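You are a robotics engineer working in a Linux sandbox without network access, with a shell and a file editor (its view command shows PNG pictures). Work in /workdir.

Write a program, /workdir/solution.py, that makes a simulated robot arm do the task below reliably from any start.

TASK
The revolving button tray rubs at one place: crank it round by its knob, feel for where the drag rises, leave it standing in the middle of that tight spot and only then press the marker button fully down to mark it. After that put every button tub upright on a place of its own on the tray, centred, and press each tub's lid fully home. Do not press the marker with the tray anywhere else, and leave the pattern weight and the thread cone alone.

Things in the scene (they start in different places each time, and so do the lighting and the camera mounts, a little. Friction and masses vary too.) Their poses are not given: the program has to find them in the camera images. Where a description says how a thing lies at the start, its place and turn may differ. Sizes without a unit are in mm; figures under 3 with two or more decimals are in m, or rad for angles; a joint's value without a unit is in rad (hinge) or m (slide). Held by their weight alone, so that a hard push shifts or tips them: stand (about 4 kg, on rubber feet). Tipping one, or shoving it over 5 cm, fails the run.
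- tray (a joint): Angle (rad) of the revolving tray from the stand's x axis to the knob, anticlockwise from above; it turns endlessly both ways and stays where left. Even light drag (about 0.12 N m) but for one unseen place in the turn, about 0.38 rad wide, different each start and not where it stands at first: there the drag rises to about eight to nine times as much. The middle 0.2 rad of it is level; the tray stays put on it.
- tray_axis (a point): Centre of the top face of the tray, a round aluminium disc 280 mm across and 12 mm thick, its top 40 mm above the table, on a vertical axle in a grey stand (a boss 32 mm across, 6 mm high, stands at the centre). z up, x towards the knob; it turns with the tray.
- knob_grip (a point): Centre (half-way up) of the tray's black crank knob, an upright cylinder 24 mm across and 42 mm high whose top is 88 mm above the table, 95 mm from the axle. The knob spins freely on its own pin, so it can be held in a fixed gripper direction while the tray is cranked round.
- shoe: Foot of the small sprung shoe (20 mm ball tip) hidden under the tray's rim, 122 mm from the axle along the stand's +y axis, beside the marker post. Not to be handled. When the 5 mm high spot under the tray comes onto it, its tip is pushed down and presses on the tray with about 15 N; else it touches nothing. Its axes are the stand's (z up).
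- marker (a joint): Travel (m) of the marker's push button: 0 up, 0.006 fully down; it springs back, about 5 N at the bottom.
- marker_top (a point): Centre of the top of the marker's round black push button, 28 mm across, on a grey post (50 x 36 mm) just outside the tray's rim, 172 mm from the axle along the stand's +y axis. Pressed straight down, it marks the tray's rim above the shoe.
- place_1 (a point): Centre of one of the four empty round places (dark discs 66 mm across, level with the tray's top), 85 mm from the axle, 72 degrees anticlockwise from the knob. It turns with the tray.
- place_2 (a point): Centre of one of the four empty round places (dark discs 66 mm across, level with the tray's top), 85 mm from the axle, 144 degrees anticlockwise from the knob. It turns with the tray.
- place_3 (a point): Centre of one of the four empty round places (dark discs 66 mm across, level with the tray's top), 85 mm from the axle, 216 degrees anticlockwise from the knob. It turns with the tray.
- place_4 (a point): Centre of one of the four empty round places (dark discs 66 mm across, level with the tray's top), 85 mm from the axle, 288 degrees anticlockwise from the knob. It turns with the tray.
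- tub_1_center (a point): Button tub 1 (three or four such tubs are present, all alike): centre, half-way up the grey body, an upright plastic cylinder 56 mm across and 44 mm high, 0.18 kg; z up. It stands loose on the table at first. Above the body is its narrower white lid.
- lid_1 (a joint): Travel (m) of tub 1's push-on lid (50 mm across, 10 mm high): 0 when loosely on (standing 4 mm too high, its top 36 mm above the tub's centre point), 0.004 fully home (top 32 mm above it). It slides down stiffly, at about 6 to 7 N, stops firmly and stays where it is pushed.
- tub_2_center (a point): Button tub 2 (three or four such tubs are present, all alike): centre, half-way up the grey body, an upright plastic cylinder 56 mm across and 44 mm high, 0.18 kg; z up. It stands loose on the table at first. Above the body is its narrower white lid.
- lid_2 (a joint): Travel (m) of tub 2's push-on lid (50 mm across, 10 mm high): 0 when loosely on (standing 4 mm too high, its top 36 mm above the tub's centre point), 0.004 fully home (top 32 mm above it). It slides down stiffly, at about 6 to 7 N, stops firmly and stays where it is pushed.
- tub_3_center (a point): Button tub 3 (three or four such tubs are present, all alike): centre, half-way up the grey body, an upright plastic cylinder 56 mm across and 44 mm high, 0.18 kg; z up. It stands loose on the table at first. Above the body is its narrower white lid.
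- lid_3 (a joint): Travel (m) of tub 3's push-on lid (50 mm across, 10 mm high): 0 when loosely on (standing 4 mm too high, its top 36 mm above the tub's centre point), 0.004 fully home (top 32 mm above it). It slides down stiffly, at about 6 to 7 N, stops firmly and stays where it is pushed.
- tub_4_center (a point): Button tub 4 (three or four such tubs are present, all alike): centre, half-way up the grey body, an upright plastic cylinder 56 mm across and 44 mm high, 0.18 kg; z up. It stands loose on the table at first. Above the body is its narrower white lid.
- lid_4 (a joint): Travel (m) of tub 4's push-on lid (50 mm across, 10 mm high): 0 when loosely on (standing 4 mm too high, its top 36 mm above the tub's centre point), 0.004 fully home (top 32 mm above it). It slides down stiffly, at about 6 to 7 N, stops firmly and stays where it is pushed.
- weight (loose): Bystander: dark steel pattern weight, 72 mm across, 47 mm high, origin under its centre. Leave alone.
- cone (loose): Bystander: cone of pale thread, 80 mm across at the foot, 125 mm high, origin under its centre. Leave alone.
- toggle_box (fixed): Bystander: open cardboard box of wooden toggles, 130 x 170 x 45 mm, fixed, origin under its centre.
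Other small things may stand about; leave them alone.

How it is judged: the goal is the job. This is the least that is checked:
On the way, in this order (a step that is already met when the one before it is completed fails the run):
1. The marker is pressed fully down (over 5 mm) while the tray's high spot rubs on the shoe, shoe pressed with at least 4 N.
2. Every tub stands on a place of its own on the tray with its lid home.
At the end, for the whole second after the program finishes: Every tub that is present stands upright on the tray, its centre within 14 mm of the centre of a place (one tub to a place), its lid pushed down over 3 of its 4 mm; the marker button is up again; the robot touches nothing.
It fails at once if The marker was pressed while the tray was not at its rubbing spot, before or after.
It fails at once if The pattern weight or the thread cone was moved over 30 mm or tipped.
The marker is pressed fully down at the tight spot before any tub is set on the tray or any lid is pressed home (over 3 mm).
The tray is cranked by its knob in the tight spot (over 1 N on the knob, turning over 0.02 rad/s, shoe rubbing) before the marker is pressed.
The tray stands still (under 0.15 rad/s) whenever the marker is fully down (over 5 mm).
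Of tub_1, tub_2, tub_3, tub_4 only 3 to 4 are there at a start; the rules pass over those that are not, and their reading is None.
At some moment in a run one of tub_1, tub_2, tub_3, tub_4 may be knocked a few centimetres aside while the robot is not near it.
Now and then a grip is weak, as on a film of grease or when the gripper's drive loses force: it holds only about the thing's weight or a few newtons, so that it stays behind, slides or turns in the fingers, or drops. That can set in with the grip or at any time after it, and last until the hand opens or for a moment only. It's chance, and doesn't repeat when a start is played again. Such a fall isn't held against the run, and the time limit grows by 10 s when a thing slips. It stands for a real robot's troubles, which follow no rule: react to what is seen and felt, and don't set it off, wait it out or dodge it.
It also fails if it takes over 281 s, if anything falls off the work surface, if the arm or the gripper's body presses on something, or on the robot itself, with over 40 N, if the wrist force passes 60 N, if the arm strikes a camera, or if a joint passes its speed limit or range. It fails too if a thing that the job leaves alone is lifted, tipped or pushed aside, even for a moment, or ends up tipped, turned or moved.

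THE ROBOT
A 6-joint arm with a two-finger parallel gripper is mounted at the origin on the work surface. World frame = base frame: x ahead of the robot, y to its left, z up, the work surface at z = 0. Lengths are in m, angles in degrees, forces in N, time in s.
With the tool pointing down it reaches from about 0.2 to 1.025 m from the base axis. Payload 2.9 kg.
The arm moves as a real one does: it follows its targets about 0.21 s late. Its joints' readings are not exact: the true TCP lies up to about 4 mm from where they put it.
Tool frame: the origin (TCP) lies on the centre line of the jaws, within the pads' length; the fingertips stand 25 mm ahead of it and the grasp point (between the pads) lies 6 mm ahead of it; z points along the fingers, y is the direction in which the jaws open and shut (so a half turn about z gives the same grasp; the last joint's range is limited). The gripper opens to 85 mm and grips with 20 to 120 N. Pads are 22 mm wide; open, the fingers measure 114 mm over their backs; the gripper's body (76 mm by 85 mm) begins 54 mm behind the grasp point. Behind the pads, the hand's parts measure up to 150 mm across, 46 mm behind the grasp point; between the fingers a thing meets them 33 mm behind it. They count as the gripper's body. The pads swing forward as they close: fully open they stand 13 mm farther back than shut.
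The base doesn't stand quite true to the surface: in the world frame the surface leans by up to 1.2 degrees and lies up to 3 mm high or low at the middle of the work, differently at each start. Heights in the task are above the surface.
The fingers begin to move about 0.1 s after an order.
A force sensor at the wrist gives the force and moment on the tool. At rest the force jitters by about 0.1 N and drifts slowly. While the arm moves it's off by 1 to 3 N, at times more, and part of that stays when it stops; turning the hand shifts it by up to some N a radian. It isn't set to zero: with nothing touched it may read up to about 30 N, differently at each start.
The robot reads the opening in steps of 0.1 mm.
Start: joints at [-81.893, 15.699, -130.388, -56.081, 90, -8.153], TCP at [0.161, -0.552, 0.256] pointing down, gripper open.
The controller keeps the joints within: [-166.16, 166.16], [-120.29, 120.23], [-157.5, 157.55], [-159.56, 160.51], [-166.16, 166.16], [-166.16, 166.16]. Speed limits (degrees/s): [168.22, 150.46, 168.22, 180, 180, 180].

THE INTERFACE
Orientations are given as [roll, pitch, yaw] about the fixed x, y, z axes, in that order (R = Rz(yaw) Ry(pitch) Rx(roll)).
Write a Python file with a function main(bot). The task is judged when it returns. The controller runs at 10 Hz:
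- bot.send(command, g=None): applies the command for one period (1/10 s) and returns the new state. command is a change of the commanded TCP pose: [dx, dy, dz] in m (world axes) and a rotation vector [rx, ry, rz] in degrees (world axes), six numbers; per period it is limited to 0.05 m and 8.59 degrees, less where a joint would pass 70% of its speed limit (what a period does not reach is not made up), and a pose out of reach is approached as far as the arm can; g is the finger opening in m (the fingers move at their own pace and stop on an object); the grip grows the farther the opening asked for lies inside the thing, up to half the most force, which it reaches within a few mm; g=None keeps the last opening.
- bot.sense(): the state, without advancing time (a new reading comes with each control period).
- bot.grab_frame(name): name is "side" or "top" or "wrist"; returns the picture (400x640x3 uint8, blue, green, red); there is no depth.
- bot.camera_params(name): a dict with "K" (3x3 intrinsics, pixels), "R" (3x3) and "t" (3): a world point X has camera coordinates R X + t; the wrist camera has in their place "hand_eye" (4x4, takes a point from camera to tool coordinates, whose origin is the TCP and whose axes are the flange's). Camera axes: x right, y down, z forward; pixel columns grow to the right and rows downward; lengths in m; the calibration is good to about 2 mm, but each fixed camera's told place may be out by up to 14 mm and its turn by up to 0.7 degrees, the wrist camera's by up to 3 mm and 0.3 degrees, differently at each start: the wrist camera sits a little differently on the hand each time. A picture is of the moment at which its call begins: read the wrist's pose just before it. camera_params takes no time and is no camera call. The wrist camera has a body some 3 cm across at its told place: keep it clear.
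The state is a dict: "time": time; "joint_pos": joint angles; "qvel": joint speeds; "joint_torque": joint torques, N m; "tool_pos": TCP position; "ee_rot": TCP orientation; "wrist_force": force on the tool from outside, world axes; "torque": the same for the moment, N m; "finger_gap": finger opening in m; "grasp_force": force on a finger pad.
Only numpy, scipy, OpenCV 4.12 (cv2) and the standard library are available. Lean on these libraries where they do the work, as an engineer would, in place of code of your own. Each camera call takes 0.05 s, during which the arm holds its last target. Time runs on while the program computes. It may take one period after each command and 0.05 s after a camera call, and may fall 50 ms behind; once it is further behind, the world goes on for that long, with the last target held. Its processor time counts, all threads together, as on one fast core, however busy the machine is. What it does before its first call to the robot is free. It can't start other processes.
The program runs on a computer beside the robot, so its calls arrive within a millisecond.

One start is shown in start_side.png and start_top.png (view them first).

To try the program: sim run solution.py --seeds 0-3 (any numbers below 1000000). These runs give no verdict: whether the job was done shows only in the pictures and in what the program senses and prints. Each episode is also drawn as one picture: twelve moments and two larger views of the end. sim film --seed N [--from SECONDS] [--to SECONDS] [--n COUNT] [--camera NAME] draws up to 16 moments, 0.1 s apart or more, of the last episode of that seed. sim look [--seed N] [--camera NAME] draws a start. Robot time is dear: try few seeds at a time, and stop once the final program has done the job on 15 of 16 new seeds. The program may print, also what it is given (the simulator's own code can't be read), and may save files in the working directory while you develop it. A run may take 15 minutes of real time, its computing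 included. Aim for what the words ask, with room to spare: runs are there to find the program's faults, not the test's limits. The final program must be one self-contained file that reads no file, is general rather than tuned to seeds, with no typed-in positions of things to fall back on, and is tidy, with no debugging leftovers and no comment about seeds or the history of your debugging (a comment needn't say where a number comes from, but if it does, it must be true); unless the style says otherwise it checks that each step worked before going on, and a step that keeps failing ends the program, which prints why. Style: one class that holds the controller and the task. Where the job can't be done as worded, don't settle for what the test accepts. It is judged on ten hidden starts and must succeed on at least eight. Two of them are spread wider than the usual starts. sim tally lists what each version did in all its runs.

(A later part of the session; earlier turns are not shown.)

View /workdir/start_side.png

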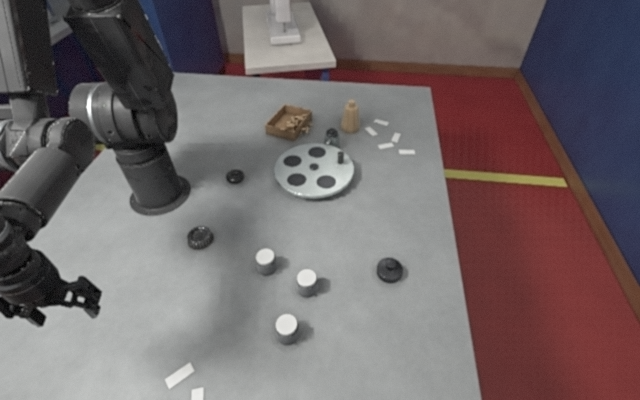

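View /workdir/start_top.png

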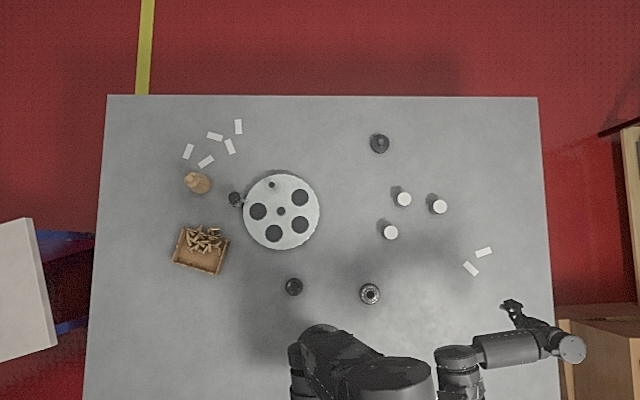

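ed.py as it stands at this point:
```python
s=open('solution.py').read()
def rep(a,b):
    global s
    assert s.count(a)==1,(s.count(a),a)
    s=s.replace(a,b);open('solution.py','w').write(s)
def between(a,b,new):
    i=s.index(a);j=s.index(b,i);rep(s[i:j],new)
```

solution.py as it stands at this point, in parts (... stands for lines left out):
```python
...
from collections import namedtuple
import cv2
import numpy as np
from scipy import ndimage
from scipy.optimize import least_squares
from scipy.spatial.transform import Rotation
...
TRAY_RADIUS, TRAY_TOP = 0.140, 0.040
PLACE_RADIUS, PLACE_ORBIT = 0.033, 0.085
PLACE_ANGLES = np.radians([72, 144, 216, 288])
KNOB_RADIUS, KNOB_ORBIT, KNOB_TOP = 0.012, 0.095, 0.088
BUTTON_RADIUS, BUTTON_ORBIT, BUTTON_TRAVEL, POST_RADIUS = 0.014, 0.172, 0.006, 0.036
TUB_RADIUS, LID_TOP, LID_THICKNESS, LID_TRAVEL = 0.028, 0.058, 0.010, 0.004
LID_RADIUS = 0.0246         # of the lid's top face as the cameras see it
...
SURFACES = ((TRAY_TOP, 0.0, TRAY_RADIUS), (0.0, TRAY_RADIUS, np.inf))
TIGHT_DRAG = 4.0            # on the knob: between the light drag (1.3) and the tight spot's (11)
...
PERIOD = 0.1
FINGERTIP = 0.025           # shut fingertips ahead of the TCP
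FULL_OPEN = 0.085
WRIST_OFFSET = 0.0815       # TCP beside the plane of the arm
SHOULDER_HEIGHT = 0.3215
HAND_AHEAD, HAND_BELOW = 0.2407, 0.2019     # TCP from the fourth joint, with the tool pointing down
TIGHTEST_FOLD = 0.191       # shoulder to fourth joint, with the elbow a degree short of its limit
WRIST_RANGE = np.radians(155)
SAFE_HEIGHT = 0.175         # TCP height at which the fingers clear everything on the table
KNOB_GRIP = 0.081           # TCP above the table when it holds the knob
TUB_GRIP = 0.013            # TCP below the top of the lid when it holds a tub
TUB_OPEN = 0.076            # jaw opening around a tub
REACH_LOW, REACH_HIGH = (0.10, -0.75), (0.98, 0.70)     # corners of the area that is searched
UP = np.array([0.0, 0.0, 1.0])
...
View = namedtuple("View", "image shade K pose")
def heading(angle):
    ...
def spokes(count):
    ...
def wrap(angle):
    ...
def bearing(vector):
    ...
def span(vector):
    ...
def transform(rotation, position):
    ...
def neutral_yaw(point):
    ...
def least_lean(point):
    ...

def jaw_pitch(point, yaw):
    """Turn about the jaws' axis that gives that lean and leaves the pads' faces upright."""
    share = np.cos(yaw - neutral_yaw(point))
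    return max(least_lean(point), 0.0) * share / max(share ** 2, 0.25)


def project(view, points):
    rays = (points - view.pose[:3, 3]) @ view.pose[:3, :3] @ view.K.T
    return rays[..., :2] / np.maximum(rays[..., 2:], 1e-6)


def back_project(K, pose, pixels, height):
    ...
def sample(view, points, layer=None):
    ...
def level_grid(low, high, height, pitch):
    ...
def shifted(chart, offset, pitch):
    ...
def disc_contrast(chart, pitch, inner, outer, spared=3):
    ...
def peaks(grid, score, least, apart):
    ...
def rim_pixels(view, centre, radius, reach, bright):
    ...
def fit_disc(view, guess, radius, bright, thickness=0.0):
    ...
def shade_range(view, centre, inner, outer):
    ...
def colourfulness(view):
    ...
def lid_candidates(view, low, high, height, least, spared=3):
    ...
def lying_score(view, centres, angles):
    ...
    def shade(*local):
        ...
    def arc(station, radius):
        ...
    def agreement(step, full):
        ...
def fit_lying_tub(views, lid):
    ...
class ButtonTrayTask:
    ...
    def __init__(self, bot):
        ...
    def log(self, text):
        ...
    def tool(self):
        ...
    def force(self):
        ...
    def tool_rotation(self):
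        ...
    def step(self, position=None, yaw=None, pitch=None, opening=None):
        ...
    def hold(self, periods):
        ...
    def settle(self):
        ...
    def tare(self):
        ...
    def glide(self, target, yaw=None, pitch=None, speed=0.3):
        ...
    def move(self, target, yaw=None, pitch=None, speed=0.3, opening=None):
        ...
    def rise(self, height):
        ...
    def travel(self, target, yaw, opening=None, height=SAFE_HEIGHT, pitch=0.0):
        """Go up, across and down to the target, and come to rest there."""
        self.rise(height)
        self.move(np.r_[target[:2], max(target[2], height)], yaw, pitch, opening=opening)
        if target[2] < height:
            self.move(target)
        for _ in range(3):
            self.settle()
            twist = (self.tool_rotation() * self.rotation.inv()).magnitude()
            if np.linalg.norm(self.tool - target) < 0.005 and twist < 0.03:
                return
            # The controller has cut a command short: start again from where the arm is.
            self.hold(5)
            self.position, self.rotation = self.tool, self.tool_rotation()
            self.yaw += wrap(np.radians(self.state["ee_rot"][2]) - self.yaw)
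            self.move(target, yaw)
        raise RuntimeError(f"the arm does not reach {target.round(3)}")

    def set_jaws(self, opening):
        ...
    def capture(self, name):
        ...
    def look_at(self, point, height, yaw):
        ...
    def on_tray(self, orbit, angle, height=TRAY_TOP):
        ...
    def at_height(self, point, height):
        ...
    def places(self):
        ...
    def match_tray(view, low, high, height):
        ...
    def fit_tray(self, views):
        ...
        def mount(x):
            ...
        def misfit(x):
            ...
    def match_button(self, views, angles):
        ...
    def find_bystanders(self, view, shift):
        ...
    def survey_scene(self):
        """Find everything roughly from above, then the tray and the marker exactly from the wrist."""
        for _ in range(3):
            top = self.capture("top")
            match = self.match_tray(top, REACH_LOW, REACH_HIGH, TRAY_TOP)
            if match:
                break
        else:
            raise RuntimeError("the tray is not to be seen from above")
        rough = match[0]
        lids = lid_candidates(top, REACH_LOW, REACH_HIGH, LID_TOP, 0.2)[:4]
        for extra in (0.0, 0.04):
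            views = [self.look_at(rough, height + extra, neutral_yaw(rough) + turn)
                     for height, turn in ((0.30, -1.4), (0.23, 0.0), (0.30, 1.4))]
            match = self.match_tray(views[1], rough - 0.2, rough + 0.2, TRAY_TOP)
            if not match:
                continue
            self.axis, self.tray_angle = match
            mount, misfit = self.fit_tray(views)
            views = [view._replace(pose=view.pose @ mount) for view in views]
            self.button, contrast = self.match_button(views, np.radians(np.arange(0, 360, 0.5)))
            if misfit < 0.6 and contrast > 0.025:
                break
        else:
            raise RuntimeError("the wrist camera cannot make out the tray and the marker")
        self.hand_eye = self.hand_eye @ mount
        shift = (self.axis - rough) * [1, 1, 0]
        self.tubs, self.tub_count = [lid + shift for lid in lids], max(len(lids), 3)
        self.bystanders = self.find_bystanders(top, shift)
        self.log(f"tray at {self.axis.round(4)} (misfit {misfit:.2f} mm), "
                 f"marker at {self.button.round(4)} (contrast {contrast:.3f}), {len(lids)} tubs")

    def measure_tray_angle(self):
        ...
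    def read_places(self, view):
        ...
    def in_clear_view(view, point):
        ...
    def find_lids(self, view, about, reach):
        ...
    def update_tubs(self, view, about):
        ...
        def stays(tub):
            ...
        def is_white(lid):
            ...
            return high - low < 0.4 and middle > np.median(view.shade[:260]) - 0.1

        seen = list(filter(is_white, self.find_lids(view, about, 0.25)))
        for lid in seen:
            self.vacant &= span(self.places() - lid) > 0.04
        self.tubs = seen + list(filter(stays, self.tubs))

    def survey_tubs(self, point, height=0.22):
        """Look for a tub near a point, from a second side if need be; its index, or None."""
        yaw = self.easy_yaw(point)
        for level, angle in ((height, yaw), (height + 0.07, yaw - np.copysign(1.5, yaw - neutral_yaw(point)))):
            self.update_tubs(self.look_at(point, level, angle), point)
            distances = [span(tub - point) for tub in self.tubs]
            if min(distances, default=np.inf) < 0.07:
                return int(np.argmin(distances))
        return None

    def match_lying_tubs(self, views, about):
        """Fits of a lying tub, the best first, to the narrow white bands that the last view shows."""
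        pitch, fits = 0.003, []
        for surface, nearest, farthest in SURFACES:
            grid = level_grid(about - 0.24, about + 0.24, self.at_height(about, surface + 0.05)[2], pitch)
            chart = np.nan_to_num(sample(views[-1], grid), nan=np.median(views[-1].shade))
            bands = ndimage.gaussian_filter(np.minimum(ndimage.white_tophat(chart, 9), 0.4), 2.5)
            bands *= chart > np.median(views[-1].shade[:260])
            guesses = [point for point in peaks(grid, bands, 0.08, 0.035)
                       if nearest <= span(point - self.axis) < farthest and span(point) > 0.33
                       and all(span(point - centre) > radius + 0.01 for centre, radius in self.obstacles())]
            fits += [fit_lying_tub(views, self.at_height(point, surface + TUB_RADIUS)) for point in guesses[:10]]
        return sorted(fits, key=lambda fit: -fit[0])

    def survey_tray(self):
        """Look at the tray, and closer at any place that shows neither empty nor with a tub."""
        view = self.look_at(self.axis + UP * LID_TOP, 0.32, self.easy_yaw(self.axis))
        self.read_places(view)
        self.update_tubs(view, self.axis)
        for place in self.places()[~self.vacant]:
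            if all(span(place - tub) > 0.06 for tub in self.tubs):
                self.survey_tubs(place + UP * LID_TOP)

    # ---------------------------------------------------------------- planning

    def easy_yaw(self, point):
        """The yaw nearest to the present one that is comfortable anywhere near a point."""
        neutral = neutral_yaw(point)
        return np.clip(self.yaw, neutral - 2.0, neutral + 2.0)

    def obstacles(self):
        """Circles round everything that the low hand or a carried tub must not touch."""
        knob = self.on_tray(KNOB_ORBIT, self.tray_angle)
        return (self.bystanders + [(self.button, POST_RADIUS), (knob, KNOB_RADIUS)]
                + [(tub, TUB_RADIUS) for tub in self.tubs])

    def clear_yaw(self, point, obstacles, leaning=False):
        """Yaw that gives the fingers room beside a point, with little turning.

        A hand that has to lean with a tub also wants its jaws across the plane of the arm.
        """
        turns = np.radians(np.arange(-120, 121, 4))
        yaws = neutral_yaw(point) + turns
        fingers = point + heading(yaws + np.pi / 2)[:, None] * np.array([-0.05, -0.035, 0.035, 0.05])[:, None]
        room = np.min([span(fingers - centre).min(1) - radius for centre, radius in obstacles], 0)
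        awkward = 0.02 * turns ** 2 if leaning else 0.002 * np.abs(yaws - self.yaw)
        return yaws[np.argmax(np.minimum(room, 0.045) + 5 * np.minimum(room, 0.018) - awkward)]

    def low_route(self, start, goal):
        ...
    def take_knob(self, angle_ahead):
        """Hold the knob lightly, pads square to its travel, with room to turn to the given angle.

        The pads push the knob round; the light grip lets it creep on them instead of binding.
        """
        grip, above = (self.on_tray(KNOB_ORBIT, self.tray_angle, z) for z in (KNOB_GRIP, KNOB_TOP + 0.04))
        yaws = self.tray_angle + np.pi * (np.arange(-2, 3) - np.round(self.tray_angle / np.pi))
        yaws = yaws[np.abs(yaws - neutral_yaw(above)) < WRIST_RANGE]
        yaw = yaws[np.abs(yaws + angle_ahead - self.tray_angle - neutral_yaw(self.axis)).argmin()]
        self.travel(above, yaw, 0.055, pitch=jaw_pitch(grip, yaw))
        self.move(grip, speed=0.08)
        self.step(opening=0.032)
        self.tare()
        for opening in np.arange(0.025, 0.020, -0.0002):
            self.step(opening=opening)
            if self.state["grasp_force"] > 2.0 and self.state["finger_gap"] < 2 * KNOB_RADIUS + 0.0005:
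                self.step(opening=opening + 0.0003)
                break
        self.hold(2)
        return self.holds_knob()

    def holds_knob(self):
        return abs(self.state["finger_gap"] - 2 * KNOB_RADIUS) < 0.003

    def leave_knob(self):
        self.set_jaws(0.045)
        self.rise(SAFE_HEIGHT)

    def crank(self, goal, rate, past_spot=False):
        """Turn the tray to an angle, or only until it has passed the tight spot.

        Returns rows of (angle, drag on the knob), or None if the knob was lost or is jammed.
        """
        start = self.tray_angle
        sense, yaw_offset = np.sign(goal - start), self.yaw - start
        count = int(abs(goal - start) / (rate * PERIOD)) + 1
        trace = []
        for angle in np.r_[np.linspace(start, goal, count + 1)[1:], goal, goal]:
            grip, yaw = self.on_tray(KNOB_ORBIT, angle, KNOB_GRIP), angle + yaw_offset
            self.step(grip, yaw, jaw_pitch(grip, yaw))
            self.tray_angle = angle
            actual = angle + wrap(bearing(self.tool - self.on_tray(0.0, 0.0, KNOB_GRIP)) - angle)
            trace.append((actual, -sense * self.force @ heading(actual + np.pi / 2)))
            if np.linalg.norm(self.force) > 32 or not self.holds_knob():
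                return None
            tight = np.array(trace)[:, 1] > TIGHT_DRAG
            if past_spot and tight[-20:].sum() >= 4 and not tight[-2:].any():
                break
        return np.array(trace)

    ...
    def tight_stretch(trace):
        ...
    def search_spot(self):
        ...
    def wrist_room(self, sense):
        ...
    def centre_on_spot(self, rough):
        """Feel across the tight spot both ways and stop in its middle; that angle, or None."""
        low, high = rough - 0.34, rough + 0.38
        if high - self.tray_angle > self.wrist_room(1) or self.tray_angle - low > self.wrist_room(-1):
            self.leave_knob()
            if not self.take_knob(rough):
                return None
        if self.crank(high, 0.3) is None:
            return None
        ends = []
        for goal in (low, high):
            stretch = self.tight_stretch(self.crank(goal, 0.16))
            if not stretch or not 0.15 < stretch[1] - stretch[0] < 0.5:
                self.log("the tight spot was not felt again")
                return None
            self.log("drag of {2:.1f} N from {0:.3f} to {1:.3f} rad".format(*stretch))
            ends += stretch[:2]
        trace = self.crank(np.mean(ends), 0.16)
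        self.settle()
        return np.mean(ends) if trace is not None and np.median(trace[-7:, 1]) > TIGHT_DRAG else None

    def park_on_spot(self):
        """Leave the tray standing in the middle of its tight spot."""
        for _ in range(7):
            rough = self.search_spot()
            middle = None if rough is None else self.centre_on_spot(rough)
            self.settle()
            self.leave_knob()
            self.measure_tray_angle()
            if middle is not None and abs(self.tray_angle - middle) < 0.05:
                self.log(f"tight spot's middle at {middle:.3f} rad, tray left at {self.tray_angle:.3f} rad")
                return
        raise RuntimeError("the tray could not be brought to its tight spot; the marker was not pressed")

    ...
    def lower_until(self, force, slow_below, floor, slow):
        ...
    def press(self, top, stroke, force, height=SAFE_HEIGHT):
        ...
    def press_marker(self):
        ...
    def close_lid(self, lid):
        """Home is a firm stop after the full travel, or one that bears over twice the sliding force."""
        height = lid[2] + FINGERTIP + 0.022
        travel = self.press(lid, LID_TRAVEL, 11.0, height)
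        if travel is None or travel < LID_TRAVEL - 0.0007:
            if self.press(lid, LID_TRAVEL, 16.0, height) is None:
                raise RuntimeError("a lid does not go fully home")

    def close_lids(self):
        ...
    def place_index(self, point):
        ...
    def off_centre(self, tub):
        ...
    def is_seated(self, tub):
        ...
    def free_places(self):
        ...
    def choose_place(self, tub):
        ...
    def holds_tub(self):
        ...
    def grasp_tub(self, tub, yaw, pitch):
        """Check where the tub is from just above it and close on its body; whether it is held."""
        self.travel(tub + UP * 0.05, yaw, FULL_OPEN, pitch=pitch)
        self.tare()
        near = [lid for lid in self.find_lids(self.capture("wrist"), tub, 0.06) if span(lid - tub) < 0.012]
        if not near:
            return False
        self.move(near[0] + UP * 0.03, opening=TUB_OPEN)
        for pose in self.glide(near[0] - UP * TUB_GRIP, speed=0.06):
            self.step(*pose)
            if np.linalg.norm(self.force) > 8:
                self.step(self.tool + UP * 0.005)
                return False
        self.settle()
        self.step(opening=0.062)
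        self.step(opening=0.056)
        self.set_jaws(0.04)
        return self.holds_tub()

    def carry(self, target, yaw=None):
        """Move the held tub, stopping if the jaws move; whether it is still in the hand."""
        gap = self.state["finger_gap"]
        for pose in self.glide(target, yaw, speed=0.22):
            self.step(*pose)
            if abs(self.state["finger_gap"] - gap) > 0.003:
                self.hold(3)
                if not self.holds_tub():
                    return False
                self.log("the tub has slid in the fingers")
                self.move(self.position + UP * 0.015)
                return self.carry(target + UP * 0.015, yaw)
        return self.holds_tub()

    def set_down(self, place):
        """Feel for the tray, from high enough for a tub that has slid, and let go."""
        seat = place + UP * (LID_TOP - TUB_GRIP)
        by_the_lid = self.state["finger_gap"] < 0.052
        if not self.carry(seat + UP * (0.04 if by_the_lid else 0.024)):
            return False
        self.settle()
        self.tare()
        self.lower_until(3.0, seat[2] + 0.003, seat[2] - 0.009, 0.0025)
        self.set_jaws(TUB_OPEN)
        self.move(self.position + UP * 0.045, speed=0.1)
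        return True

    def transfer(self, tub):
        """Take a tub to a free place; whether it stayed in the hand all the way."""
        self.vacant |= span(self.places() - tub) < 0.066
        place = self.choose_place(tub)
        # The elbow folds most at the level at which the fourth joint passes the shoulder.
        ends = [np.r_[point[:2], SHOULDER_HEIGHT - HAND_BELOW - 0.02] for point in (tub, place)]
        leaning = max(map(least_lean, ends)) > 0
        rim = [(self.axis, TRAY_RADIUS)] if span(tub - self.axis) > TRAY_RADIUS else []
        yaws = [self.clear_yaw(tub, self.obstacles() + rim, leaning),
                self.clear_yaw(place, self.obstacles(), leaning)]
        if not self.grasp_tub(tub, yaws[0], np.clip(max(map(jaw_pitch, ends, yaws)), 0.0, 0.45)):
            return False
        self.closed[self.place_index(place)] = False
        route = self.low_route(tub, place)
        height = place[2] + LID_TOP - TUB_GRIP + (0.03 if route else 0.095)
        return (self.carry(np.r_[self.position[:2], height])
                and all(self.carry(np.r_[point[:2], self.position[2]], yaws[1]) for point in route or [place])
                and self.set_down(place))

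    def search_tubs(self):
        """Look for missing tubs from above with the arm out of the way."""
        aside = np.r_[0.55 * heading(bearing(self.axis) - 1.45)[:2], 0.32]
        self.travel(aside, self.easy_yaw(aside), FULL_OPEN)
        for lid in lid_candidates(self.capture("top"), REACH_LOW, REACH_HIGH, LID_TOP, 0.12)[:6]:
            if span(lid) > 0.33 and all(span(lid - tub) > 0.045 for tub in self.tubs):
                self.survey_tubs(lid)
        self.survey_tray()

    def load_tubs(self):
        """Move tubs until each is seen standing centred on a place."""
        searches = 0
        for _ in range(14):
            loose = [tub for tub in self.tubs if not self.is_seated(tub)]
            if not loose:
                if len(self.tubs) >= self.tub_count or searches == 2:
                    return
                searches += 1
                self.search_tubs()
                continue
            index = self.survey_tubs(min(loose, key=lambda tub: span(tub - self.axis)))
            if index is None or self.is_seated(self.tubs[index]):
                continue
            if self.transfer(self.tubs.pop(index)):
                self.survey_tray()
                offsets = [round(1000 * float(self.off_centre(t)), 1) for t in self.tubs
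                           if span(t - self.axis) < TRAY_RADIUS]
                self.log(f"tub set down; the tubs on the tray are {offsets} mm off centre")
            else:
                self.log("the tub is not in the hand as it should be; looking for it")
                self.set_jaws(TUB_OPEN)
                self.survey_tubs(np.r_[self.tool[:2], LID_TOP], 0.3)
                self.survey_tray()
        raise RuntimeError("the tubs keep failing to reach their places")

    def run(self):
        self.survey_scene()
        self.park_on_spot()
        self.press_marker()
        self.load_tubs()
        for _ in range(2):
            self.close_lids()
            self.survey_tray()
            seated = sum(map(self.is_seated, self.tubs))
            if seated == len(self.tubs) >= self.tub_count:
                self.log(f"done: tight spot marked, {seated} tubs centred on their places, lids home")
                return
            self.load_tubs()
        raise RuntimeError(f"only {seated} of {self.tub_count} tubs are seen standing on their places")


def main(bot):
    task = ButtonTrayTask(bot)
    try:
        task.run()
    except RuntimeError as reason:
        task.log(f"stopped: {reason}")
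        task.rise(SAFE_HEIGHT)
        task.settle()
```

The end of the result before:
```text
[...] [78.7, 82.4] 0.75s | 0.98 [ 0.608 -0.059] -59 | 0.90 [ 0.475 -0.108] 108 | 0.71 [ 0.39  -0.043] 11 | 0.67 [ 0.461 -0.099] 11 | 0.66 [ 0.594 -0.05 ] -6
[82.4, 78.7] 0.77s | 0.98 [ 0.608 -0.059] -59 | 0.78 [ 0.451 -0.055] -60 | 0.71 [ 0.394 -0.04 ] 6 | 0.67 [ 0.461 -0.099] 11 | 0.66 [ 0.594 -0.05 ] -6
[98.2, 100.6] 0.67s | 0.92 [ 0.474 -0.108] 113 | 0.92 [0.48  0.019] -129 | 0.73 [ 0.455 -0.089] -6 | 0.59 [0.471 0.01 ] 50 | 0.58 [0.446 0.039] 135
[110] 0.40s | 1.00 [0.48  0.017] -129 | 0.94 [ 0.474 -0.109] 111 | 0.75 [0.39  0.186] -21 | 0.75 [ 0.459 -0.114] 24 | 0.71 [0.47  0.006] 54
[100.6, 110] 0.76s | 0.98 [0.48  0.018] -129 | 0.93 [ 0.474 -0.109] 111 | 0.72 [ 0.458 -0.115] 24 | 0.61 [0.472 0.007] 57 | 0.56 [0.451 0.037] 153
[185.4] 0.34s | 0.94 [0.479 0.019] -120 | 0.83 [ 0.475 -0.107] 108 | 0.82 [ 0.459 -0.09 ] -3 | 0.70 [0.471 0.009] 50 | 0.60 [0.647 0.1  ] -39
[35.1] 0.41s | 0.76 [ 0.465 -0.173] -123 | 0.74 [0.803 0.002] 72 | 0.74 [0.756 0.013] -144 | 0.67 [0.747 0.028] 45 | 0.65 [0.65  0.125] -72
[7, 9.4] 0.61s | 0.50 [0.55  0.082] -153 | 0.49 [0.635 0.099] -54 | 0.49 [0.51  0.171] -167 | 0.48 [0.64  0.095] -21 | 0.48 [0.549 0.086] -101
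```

```bash
cd /workdir; python3 - <<'E'
from ed import rep,between
between("    def survey_tubs","    def match_lying",'''    def look_twice(self, point, height):
        """Views of a point from two sides, the second taken only if it is asked for."""
        yaw = self.easy_yaw(point)
        yield self.look_at(point, height, yaw)
        yield self.look_at(point, height + 0.04, yaw - np.copysign(1.5, yaw - neutral_yaw(point)))

    def survey_tub(self, point):
        """Look for an upright tub near a point; its index in the list, or None."""
        for view in self.look_twice(point, 0.22):
            self.update_tubs(view, point)
            distances = [span(tub - point) for tub in self.tubs]
            if min(distances, default=np.inf) < 0.07:
                return int(np.argmin(distances))
        return None

''')
rep("self.survey_tubs(place + UP * LID_TOP)","self.survey_tub(place + UP * LID_TOP)")
between("        fingers = point + heading","        awkward","        room = finger_room(point, yaws, obstacles)\n")
rep("def project(",'''def clearance(points, obstacles):
    """Distance from each point to the nearest of the (centre, radius) circles."""
    return np.min([span(points - centre) - radius for centre, radius in obstacles], 0)


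def finger_room(point, yaws, obstacles):
    """Clearance of the open fingers' centre line for each yaw of the hand above a point."""
    reaches = np.array([-0.05, -0.035, 0.035, 0.05])
    return clearance(point + heading(yaws + np.pi / 2)[:, None] * reaches[:, None], obstacles).min(1)


def project(''')
rep('''    def obstacles(self):
        """Circles round everything that the low hand or a carried tub must not touch."""
        knob = self.on_tray(KNOB_ORBIT, self.tray_angle)
        return (self.bystanders + [''','''    def obstacles(self, beside=None):
        """Circles round what the low hand must not touch; that includes the tray beside a table point."""
        knob = self.on_tray(KNOB_ORBIT, self.tray_angle)
        rim = [(self.axis, TRAY_RADIUS)] if beside is not None and span(beside - self.axis) > TRAY_RADIUS else []
        return (self.bystanders + rim + [''')
rep('''        rim = [(self.axis, TRAY_RADIUS)] if span(tub - self.axis) > TRAY_RADIUS else []
        yaws = [self.clear_yaw(tub, self.obstacles() + rim, leaning),''','''        yaws = [self.clear_yaw(tub, self.obstacles(tub), leaning),''')
between("        if not near:","            self.step(*pose)\n            if np.linalg",'''        return bool(near) and self.close_on(near[0] - UP * TUB_GRIP)

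    def close_on(self, grip):
        """Come down round a tub and grip it; whether it is held."""
        self.move(grip + UP * 0.043, opening=TUB_OPEN)
        for pose in self.glide(grip, speed=0.06):
''')
rep("def carry(self, target, yaw=None):","def carry(self, target, yaw=None, pitch=None):")
rep("self.glide(target, yaw, speed=0.22)","self.glide(target, yaw, pitch, speed=0.22)")
rep("self.carry(target + UP * 0.015, yaw)","self.carry(target + UP * 0.015, yaw, pitch)")
between("    def search_tubs","    def run(",'''    def load_tubs(self):
        """Move tubs until each one that can be found is seen standing centred on a place."""
        for _ in range(12):
            loose = [tub for tub in self.tubs if not self.is_seated(tub)]
            if not loose:
                return
            origin = min(loose, key=lambda tub: span(tub - self.axis))
            index, traces = self.survey_tub(origin), [origin]
            if index is not None and not self.is_seated(self.tubs[index]):
                if self.transfer(self.tubs.pop(index)):
                    self.survey_tray()
                    offsets = [f"{1000 * self.off_centre(tub):.1f}" for tub in self.tubs
                               if span(tub - self.axis) < TRAY_RADIUS]
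                    self.log(f"tub set down; those on the tray are {', '.join(offsets)} mm off centre")
                    traces = []
                else:
                    self.log("the tub is not in the hand")
                    traces.insert(0, self.tool)
                    self.let_go()
            if len(self.tubs) < self.tub_count:
                self.recover_tub(traces)
        raise RuntimeError("the tubs keep failing to reach their places")

    # ---------------------------------------------------------------- dropped and knocked tubs

    def open_spot(self, near):
        """A clear spot of table near a point, and a yaw at which the hand can lie low beside it."""
        spots = level_grid(near - 0.3, near + 0.3, 0.0, 0.02).reshape(-1, 3)
        spots = spots[(span(spots) > 0.48) & (span(spots) < 0.66) & (span(spots - self.axis) < 0.55)]
        yaws = np.array([neutral_yaw(spot) + turn for spot in spots for turn in (-2.15, 2.15)])
        spots = np.repeat(spots, 2, 0)
        hand = spots[:, None] - heading(yaws)[:, None] * np.linspace(-0.02, 0.22, 9)[:, None]
        room = clearance(hand, self.obstacles() + [(self.axis, TRAY_RADIUS)]).min(1)
        best = np.argmax(np.minimum(room, 0.11) - 0.03 * span(spots - near))
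        if room[best] < 0.075:
            raise RuntimeError("there is no room to stand a fallen tub up")
        return self.at_height(spots[best], 0.0), yaws[best]

    def stand_up(self, centre, angle):
        """Stand a lying tub on an open spot, or only lay it there if its sides are hemmed in.

        Returns where to look for it next.
        """
        neutral = neutral_yaw(centre)
        turn = wrap(angle - neutral)
        yaws = neutral + np.array([np.clip(turn, -2.8, 2.8), turn - np.copysign(np.pi / 2, turn)])
        by_sides, by_ends = finger_room(centre, yaws, self.obstacles(centre)) > 0.006
        if not (by_sides or by_ends):
            raise RuntimeError("a fallen tub lies where the fingers cannot get round it")
        spot, spot_yaw = self.open_spot(centre)
        self.log("standing a fallen tub up" if by_sides else "moving a fallen tub into the open")
        # The hand first points a little towards the tub's bottom, then swings the lid's end up.
        yaw, pitch, last_pitch, rest = (yaws[0], 0.2, -1.15, 0.034) if by_sides else (yaws[1], 0.0, 0.0, 0.04)
        self.travel(centre + UP * 0.075, yaw, FULL_OPEN, pitch=pitch)
        self.tare()
        if (self.close_on(centre + UP * 0.012)
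                and self.carry(np.r_[centre[:2], 0.15])
                and self.carry(np.r_[spot[:2], 0.15], spot_yaw if by_sides else neutral_yaw(spot), 0.0)
                and self.carry(spot + UP * 0.1, pitch=last_pitch)
                and self.carry(spot + UP * (rest + 0.02))):
            self.settle()
            self.tare()
            self.lower_until(3.0, spot[2] + rest, spot[2] + rest - 0.01, 0.003)
        self.let_go()
        self.rise(SAFE_HEIGHT)
        self.move(self.position, pitch=0.0)
        return self.position

    def search_near(self, point):
        """Look for a missing tub round a point and stand it up if it lies; whether it was found."""
        for _ in range(4):
            point, views = self.at_height(point, LID_TOP), []
            for view in self.look_twice(point, 0.3):
                self.update_tubs(view, point)
                if len(self.tubs) >= self.tub_count:
                    return True
                views.append(view)
            fits = self.match_lying_tubs(views, point)
            if not fits or fits[0][0] < 0.8:
                fits = self.match_lying_tubs(views[:1], point) + self.match_lying_tubs(views[1:], point)
            score, centre, angle = max(fits, key=lambda fit: fit[0], default=(0.0, None, None))
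            if score < 0.75:
                return False
            score, centre, angle = fit_lying_tub(list(self.look_twice(centre, 0.2)), centre + 0.029 * heading(angle))
            if score < 0.77:
                return False
            point = self.stand_up(centre, angle)
        return False

    def overhead_hints(self):
        """Unexplained white spots in the top camera's picture, with the arm out of the way."""
        aside = np.r_[0.55 * heading(bearing(self.axis) - 1.45)[:2], 0.32]
        self.travel(aside, self.easy_yaw(aside), FULL_OPEN)
        spots = lid_candidates(self.capture("top"), REACH_LOW, REACH_HIGH, LID_TOP, 0.12)
        return [spot for spot in spots if 0.33 < span(spot) < 0.9 and clearance(spot, self.obstacles()) > 0.02]

    def recover_tub(self, traces):
        """Search for a missing tub where it was last known, then round the tray, then everywhere."""
        self.log("looking for a missing tub")
        if not (any(map(self.search_near, traces + [self.axis]))
                or any(map(self.search_near, self.overhead_hints()[:3]))):
            raise RuntimeError("a tub is nowhere to be found")

    # ---------------------------------------------------------------- the job

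''')
rep('''        self.set_jaws(TUB_OPEN)
        self.move(self.position + UP * 0.045, speed=0.1)
        return True
''','''        self.let_go()
        return True
''')
rep("    def set_down(",'''    def let_go(self):
        self.set_jaws(TUB_OPEN)
        self.move(self.position + UP * 0.025 - self.rotation.apply(UP) * 0.02, speed=0.1)

    def set_down(''')
rep("until each one that can be found is seen","until each is seen")
rep('''            if not loose:
                return
''','''            if not loose:
                if len(self.tubs) >= self.tub_count:
                    return
                self.recover_tub([])
                continue
''')
between("        trace = self.crank(np.mean(ends)","    def park_on_spot",'''        middle = np.mean(ends)
        trace = self.crank(middle, 0.16)
        if trace is None or np.median(trace[-7:, 1]) < TIGHT_DRAG:
            return None
        self.settle()
        for _ in range(2):      # under load the arm stops a little short
            short = self.knob_angle() - middle
            if short > 0.01 and self.crank(self.tray_angle - short, 0.1) is None:
                return None
        return middle

''')
rep('''            actual = angle + wrap(bearing(self.tool - self.on_tray(0.0, 0.0, KNOB_GRIP)) - angle)
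''','''            actual = self.knob_angle()
''')
rep("    def leave_knob",'''    def knob_angle(self):
        """The tray's angle from the measured place of the hand on the knob."""
        return self.tray_angle + wrap(bearing(self.tool - self.on_tray(0.0, 0.0, KNOB_GRIP)) - self.tray_angle)

    def leave_knob''')
rep("opening + 0.0003","opening + 0.0004")
rep("abs(self.tray_angle - middle) < 0.05","abs(self.tray_angle - middle) < 0.06")
rep("travel < LID_TRAVEL - 0.0007","travel < LID_TRAVEL - 0.001")
rep('''        self.load_tubs()
        for _ in range(2):
            self.close_lids()''','''        for _ in range(3):
            self.load_tubs()
            self.close_lids()''')
rep('''                return
            self.load_tubs()
''','''                return
''')
E
sed -i 's/set_down/stand_up open_spot/' dbg_tail.py
(cat solution.py inj.py; echo "inject([(.27,.1,2,.06),(.06,.1,2,.06)])"; cat dbg_tail.py) > tb.py
(cat solution.py inj.py; echo "inject([(.19,.1,2,.06),(.175,.1,2,.06)])"; cat dbg_tail.py) > tc.py
sim run tb.py --seeds 13,20 > b.txt & sim run tc.py --seeds 27,8 > c.txt; wait; cat b.txt c.txt | grep -v -E 'low_route|take_knob|drag of'
```

```text
seed 13: ran (165.31 s, 0.61 s of it while the program computed)
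  peaks (forces smoothed over 0.04 s; joint_speed as a share of its limit): {'wrist_N': 28.3, 'joint_speed': 0.43}
  printed:
    [  9.1 s] tray at [0.54   0.1122 0.0418] (misfit 0.15 mm), marker at [0.5719 0.281  0.0912] (contrast 0.087), 3 tubs
    [ 22.3 s]    search_spot  -> 1.2247932603978768 gap 0.0240 gf 0.7
    [ 38.2 s] tight spot's middle at 1.243 rad, tray left at 1.234 rad
    [ 50.3 s] pressed 6.4 mm down, ending at 12.5 N
    [ 59.1 s]    grasp_tub (array([ 0.5004, -0.1766,  0.0581]), np.float64(1.2519282737785766), np.float64(-0.0)) -> True gap 0.0542 gf 59.9
    [ 60.3 s] INJECT 0.266
    [ 60.8 s] the tub is not in the hand
    [ 62.1 s] looking for a missing tub
    [ 70.0 s]    grasp_tub (array([ 0.5191, -0.1199,  0.0583]), np.float64(1.225137445647086), np.float64(-0.0)) -> True gap 0.0542 gf 59.8
    [ 82.8 s] tub set down; those on the tray are 1.9 mm off centre
    [ 90.0 s]    grasp_tub (array([ 0.5714, -0.2854,  0.0565]), np.float64(1.22401458985175), np.float64(-0.0)) -> True gap 0.0543 gf 59.1
    [103.0 s] tub set down; those on the tray are 1.9, 1.3 mm off centre
    [110.9 s]    grasp_tub (array([ 0.532 , -0.4228,  0.0559]), np.float64(1.2328698546914705), np.float64(-0.0)) -> True gap 0.0543 gf 59.5
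    [124.9 s] tub set down; those on the tray are 1.8, 2.2, 0.7 mm off centre
    [133.9 s] pressed 3.6 mm down, ending at 15.4 N
    [143.1 s] pressed 4.1 mm down, ending at 13.6 N
    [152.5 s] pressed 2.6 mm down, ending at 14.2 N
    [161.3 s] pressed 0.4 mm down, ending at 19.8 N
    [163.9 s] done: tight spot marked, 3 tubs centred on their places, lids home
    d/r_25689.pk
seed 20: ran (214.88 s, 1.18 s of it while the program computed)
  peaks (forces smoothed over 0.04 s; joint_speed as a share of its limit): {'wrist_N': 28.67, 'joint_speed': 0.48}
  printed:
    [  8.8 s] tray at [0.5369 0.0366 0.0407] (misfit 0.16 mm), marker at [0.5259 0.2086 0.0846] (contrast 0.088), 3 tubs
    [ 22.0 s]    search_spot  -> None gap 0.0240 gf 0.6
    [ 39.6 s]    search_spot  -> 4.853284843682637 gap 0.0240 gf 3.4
    [ 55.1 s] tight spot's middle at 4.864 rad, tray left at 4.871 rad
    [ 65.4 s] pressed 6.3 mm down, ending at 13.9 N
    [ 74.2 s]    grasp_tub (array([ 0.5359, -0.2438,  0.0612]), np.float64(1.4587109681462582), np.float64(-0.0)) -> True gap 0.0543 gf 59.2
    [ 75.0 s] the tub is not in the hand
    [ 76.3 s] looking for a missing tub
    [ 83.9 s]    grasp_tub (array([ 0.5355, -0.2466,  0.0611]), np.float64(1.4542944059729606), np.float64(-0.0)) -> True gap 0.0543 gf 59.6
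    [ 85.0 s] INJECT 0.262
    [ 85.5 s] the tub is not in the hand
    [ 86.8 s] looking for a missing tub
    [ 95.2 s]    open_spot  -> (array([ 0.4102, -0.2561,  0.002 ]), np.float64(1.4225510821933591)) gap 0.0850 gf 0.0
    [ 95.2 s] standing a fallen tub up
    [119.9 s]    stand_up  -> [ 0.4075 -0.2741  0.175 ] gap 0.0760 gf 0.0
    [127.4 s]    grasp_tub (array([ 0.4107, -0.2491,  0.0599]), np.float64(1.2389975504607111), np.float64(-0.0)) -> True gap 0.0543 gf 59.2
    [140.9 s] tub set down; those on the tray are 2.3 mm off centre
    [148.0 s]    grasp_tub (array([ 0.5499, -0.3405,  0.0621]), np.float64(1.2041407787019924), np.float64(-0.0)) -> True gap 0.0543 gf 59.2
    [161.8 s] tub set down; those on the tray are 0.8, 1.9 mm off centre
    [169.5 s]    grasp_tub (array([ 0.3831, -0.4307,  0.0612]), np.float64(1.0388283592887717), np.float64(-0.0)) -> True gap 0.0543 gf 59.7
    [183.6 s] tub set down; those on the tray are 0.7, 2.2, 0.1 mm off centre
    [192.7 s] pressed 3.4 mm down, ending at 13.4 N
    [202.1 s] pressed 3.6 mm down, ending at 15.5 N
    [211.1 s] pressed 3.7 mm down, ending at 15.0 N
    [213.5 s] done: tight spot marked, 3 tubs centred on their places, lids home
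    d/r_20857.pk
seed 13 drawn, picture: /workdir/pics/film_21_13.png
seed 20 drawn, picture: /workdir/pics/film_21_20.png
2 run
seed 27: ran (96.37 s, 2.12 s of it while the program computed)
  peaks (forces smoothed over 0.04 s; joint_speed as a share of its limit): {'wrist_N': 26.37, 'joint_speed': 0.45}
  printed:
    [  9.4 s] tray at [0.5749 0.1531 0.0426] (misfit 0.18 mm), marker at [0.5952 0.3231 0.0925] (contrast 0.092), 3 tubs
    [ 19.6 s]    search_spot  -> 1.8814428576619175 gap 0.0240 gf 9.5
    [ 36.0 s] tight spot's middle at 1.907 rad, tray left at 1.901 rad
    [ 45.6 s] pressed 6.5 mm down, ending at 12.6 N
    [ 54.9 s]    grasp_tub (array([ 0.4879, -0.2127,  0.0537]), np.float64(1.4597545161228362), np.float64(-0.0)) -> True gap 0.0544 gf 59.5
    [ 57.2 s] INJECT 0.174
    [ 57.7 s] the tub is not in the hand
    [ 59.0 s] looking for a missing tub
    [ 64.6 s] looking for a missing tub
    [ 94.7 s] stopped: a tub is nowhere to be found
    d/r_613.pk
seed 8: stopped at 104.24 s: the force at the wrist passed 60 N (104.24 s, 1.2 s of it while the program computed)
  peaks (forces smoothed over 0.04 s; joint_speed as a share of its limit): {'wrist_N': 69.33, 'joint_speed': 0.52}
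  printed:
    [  9.0 s] tray at [0.5435 0.0941 0.0395] (misfit 0.21 mm), marker at [0.4922 0.2581 0.0856] (contrast 0.095), 4 tubs
    [ 27.0 s]    search_spot  -> 3.8520976410579078 gap 0.0240 gf 0.8
    [ 42.2 s] tight spot's middle at 3.874 rad, tray left at 3.879 rad
    [ 51.7 s] pressed 6.5 mm down, ending at 12.5 N
    [ 60.6 s]    grasp_tub (array([ 0.4353, -0.1939,  0.0579]), np.float64(1.0148902859368467), np.float64(-0.0)) -> True gap 0.0543 gf 59.1
    [ 62.3 s] INJECT 0.182
    [ 62.8 s] the tub is not in the hand
    [ 64.1 s] looking for a missing tub
    [ 72.6 s]    open_spot  -> (array([ 0.5128, -0.1764, -0.0006]), np.float64(1.667885541740179)) gap 0.0850 gf 0.0
    [ 72.6 s] standing a fallen tub up
    [ 78.4 s] INJECT 0.174
    [ 80.9 s]    stand_up  -> [ 0.5116 -0.0803  0.1946] gap 0.0760 gf 0.0
    [ 88.7 s]    open_spot  -> (array([ 0.3481, -0.3368,  0.0004]), np.float64(1.212041193885483)) gap 0.0850 gf 0.0
    [ 88.7 s] standing a fallen tub up
seed 8 drawn, picture: /workdir/pics/film_22_8.png
seed 27 drawn, picture: /workdir/pics/film_22_27.png
2 run
```

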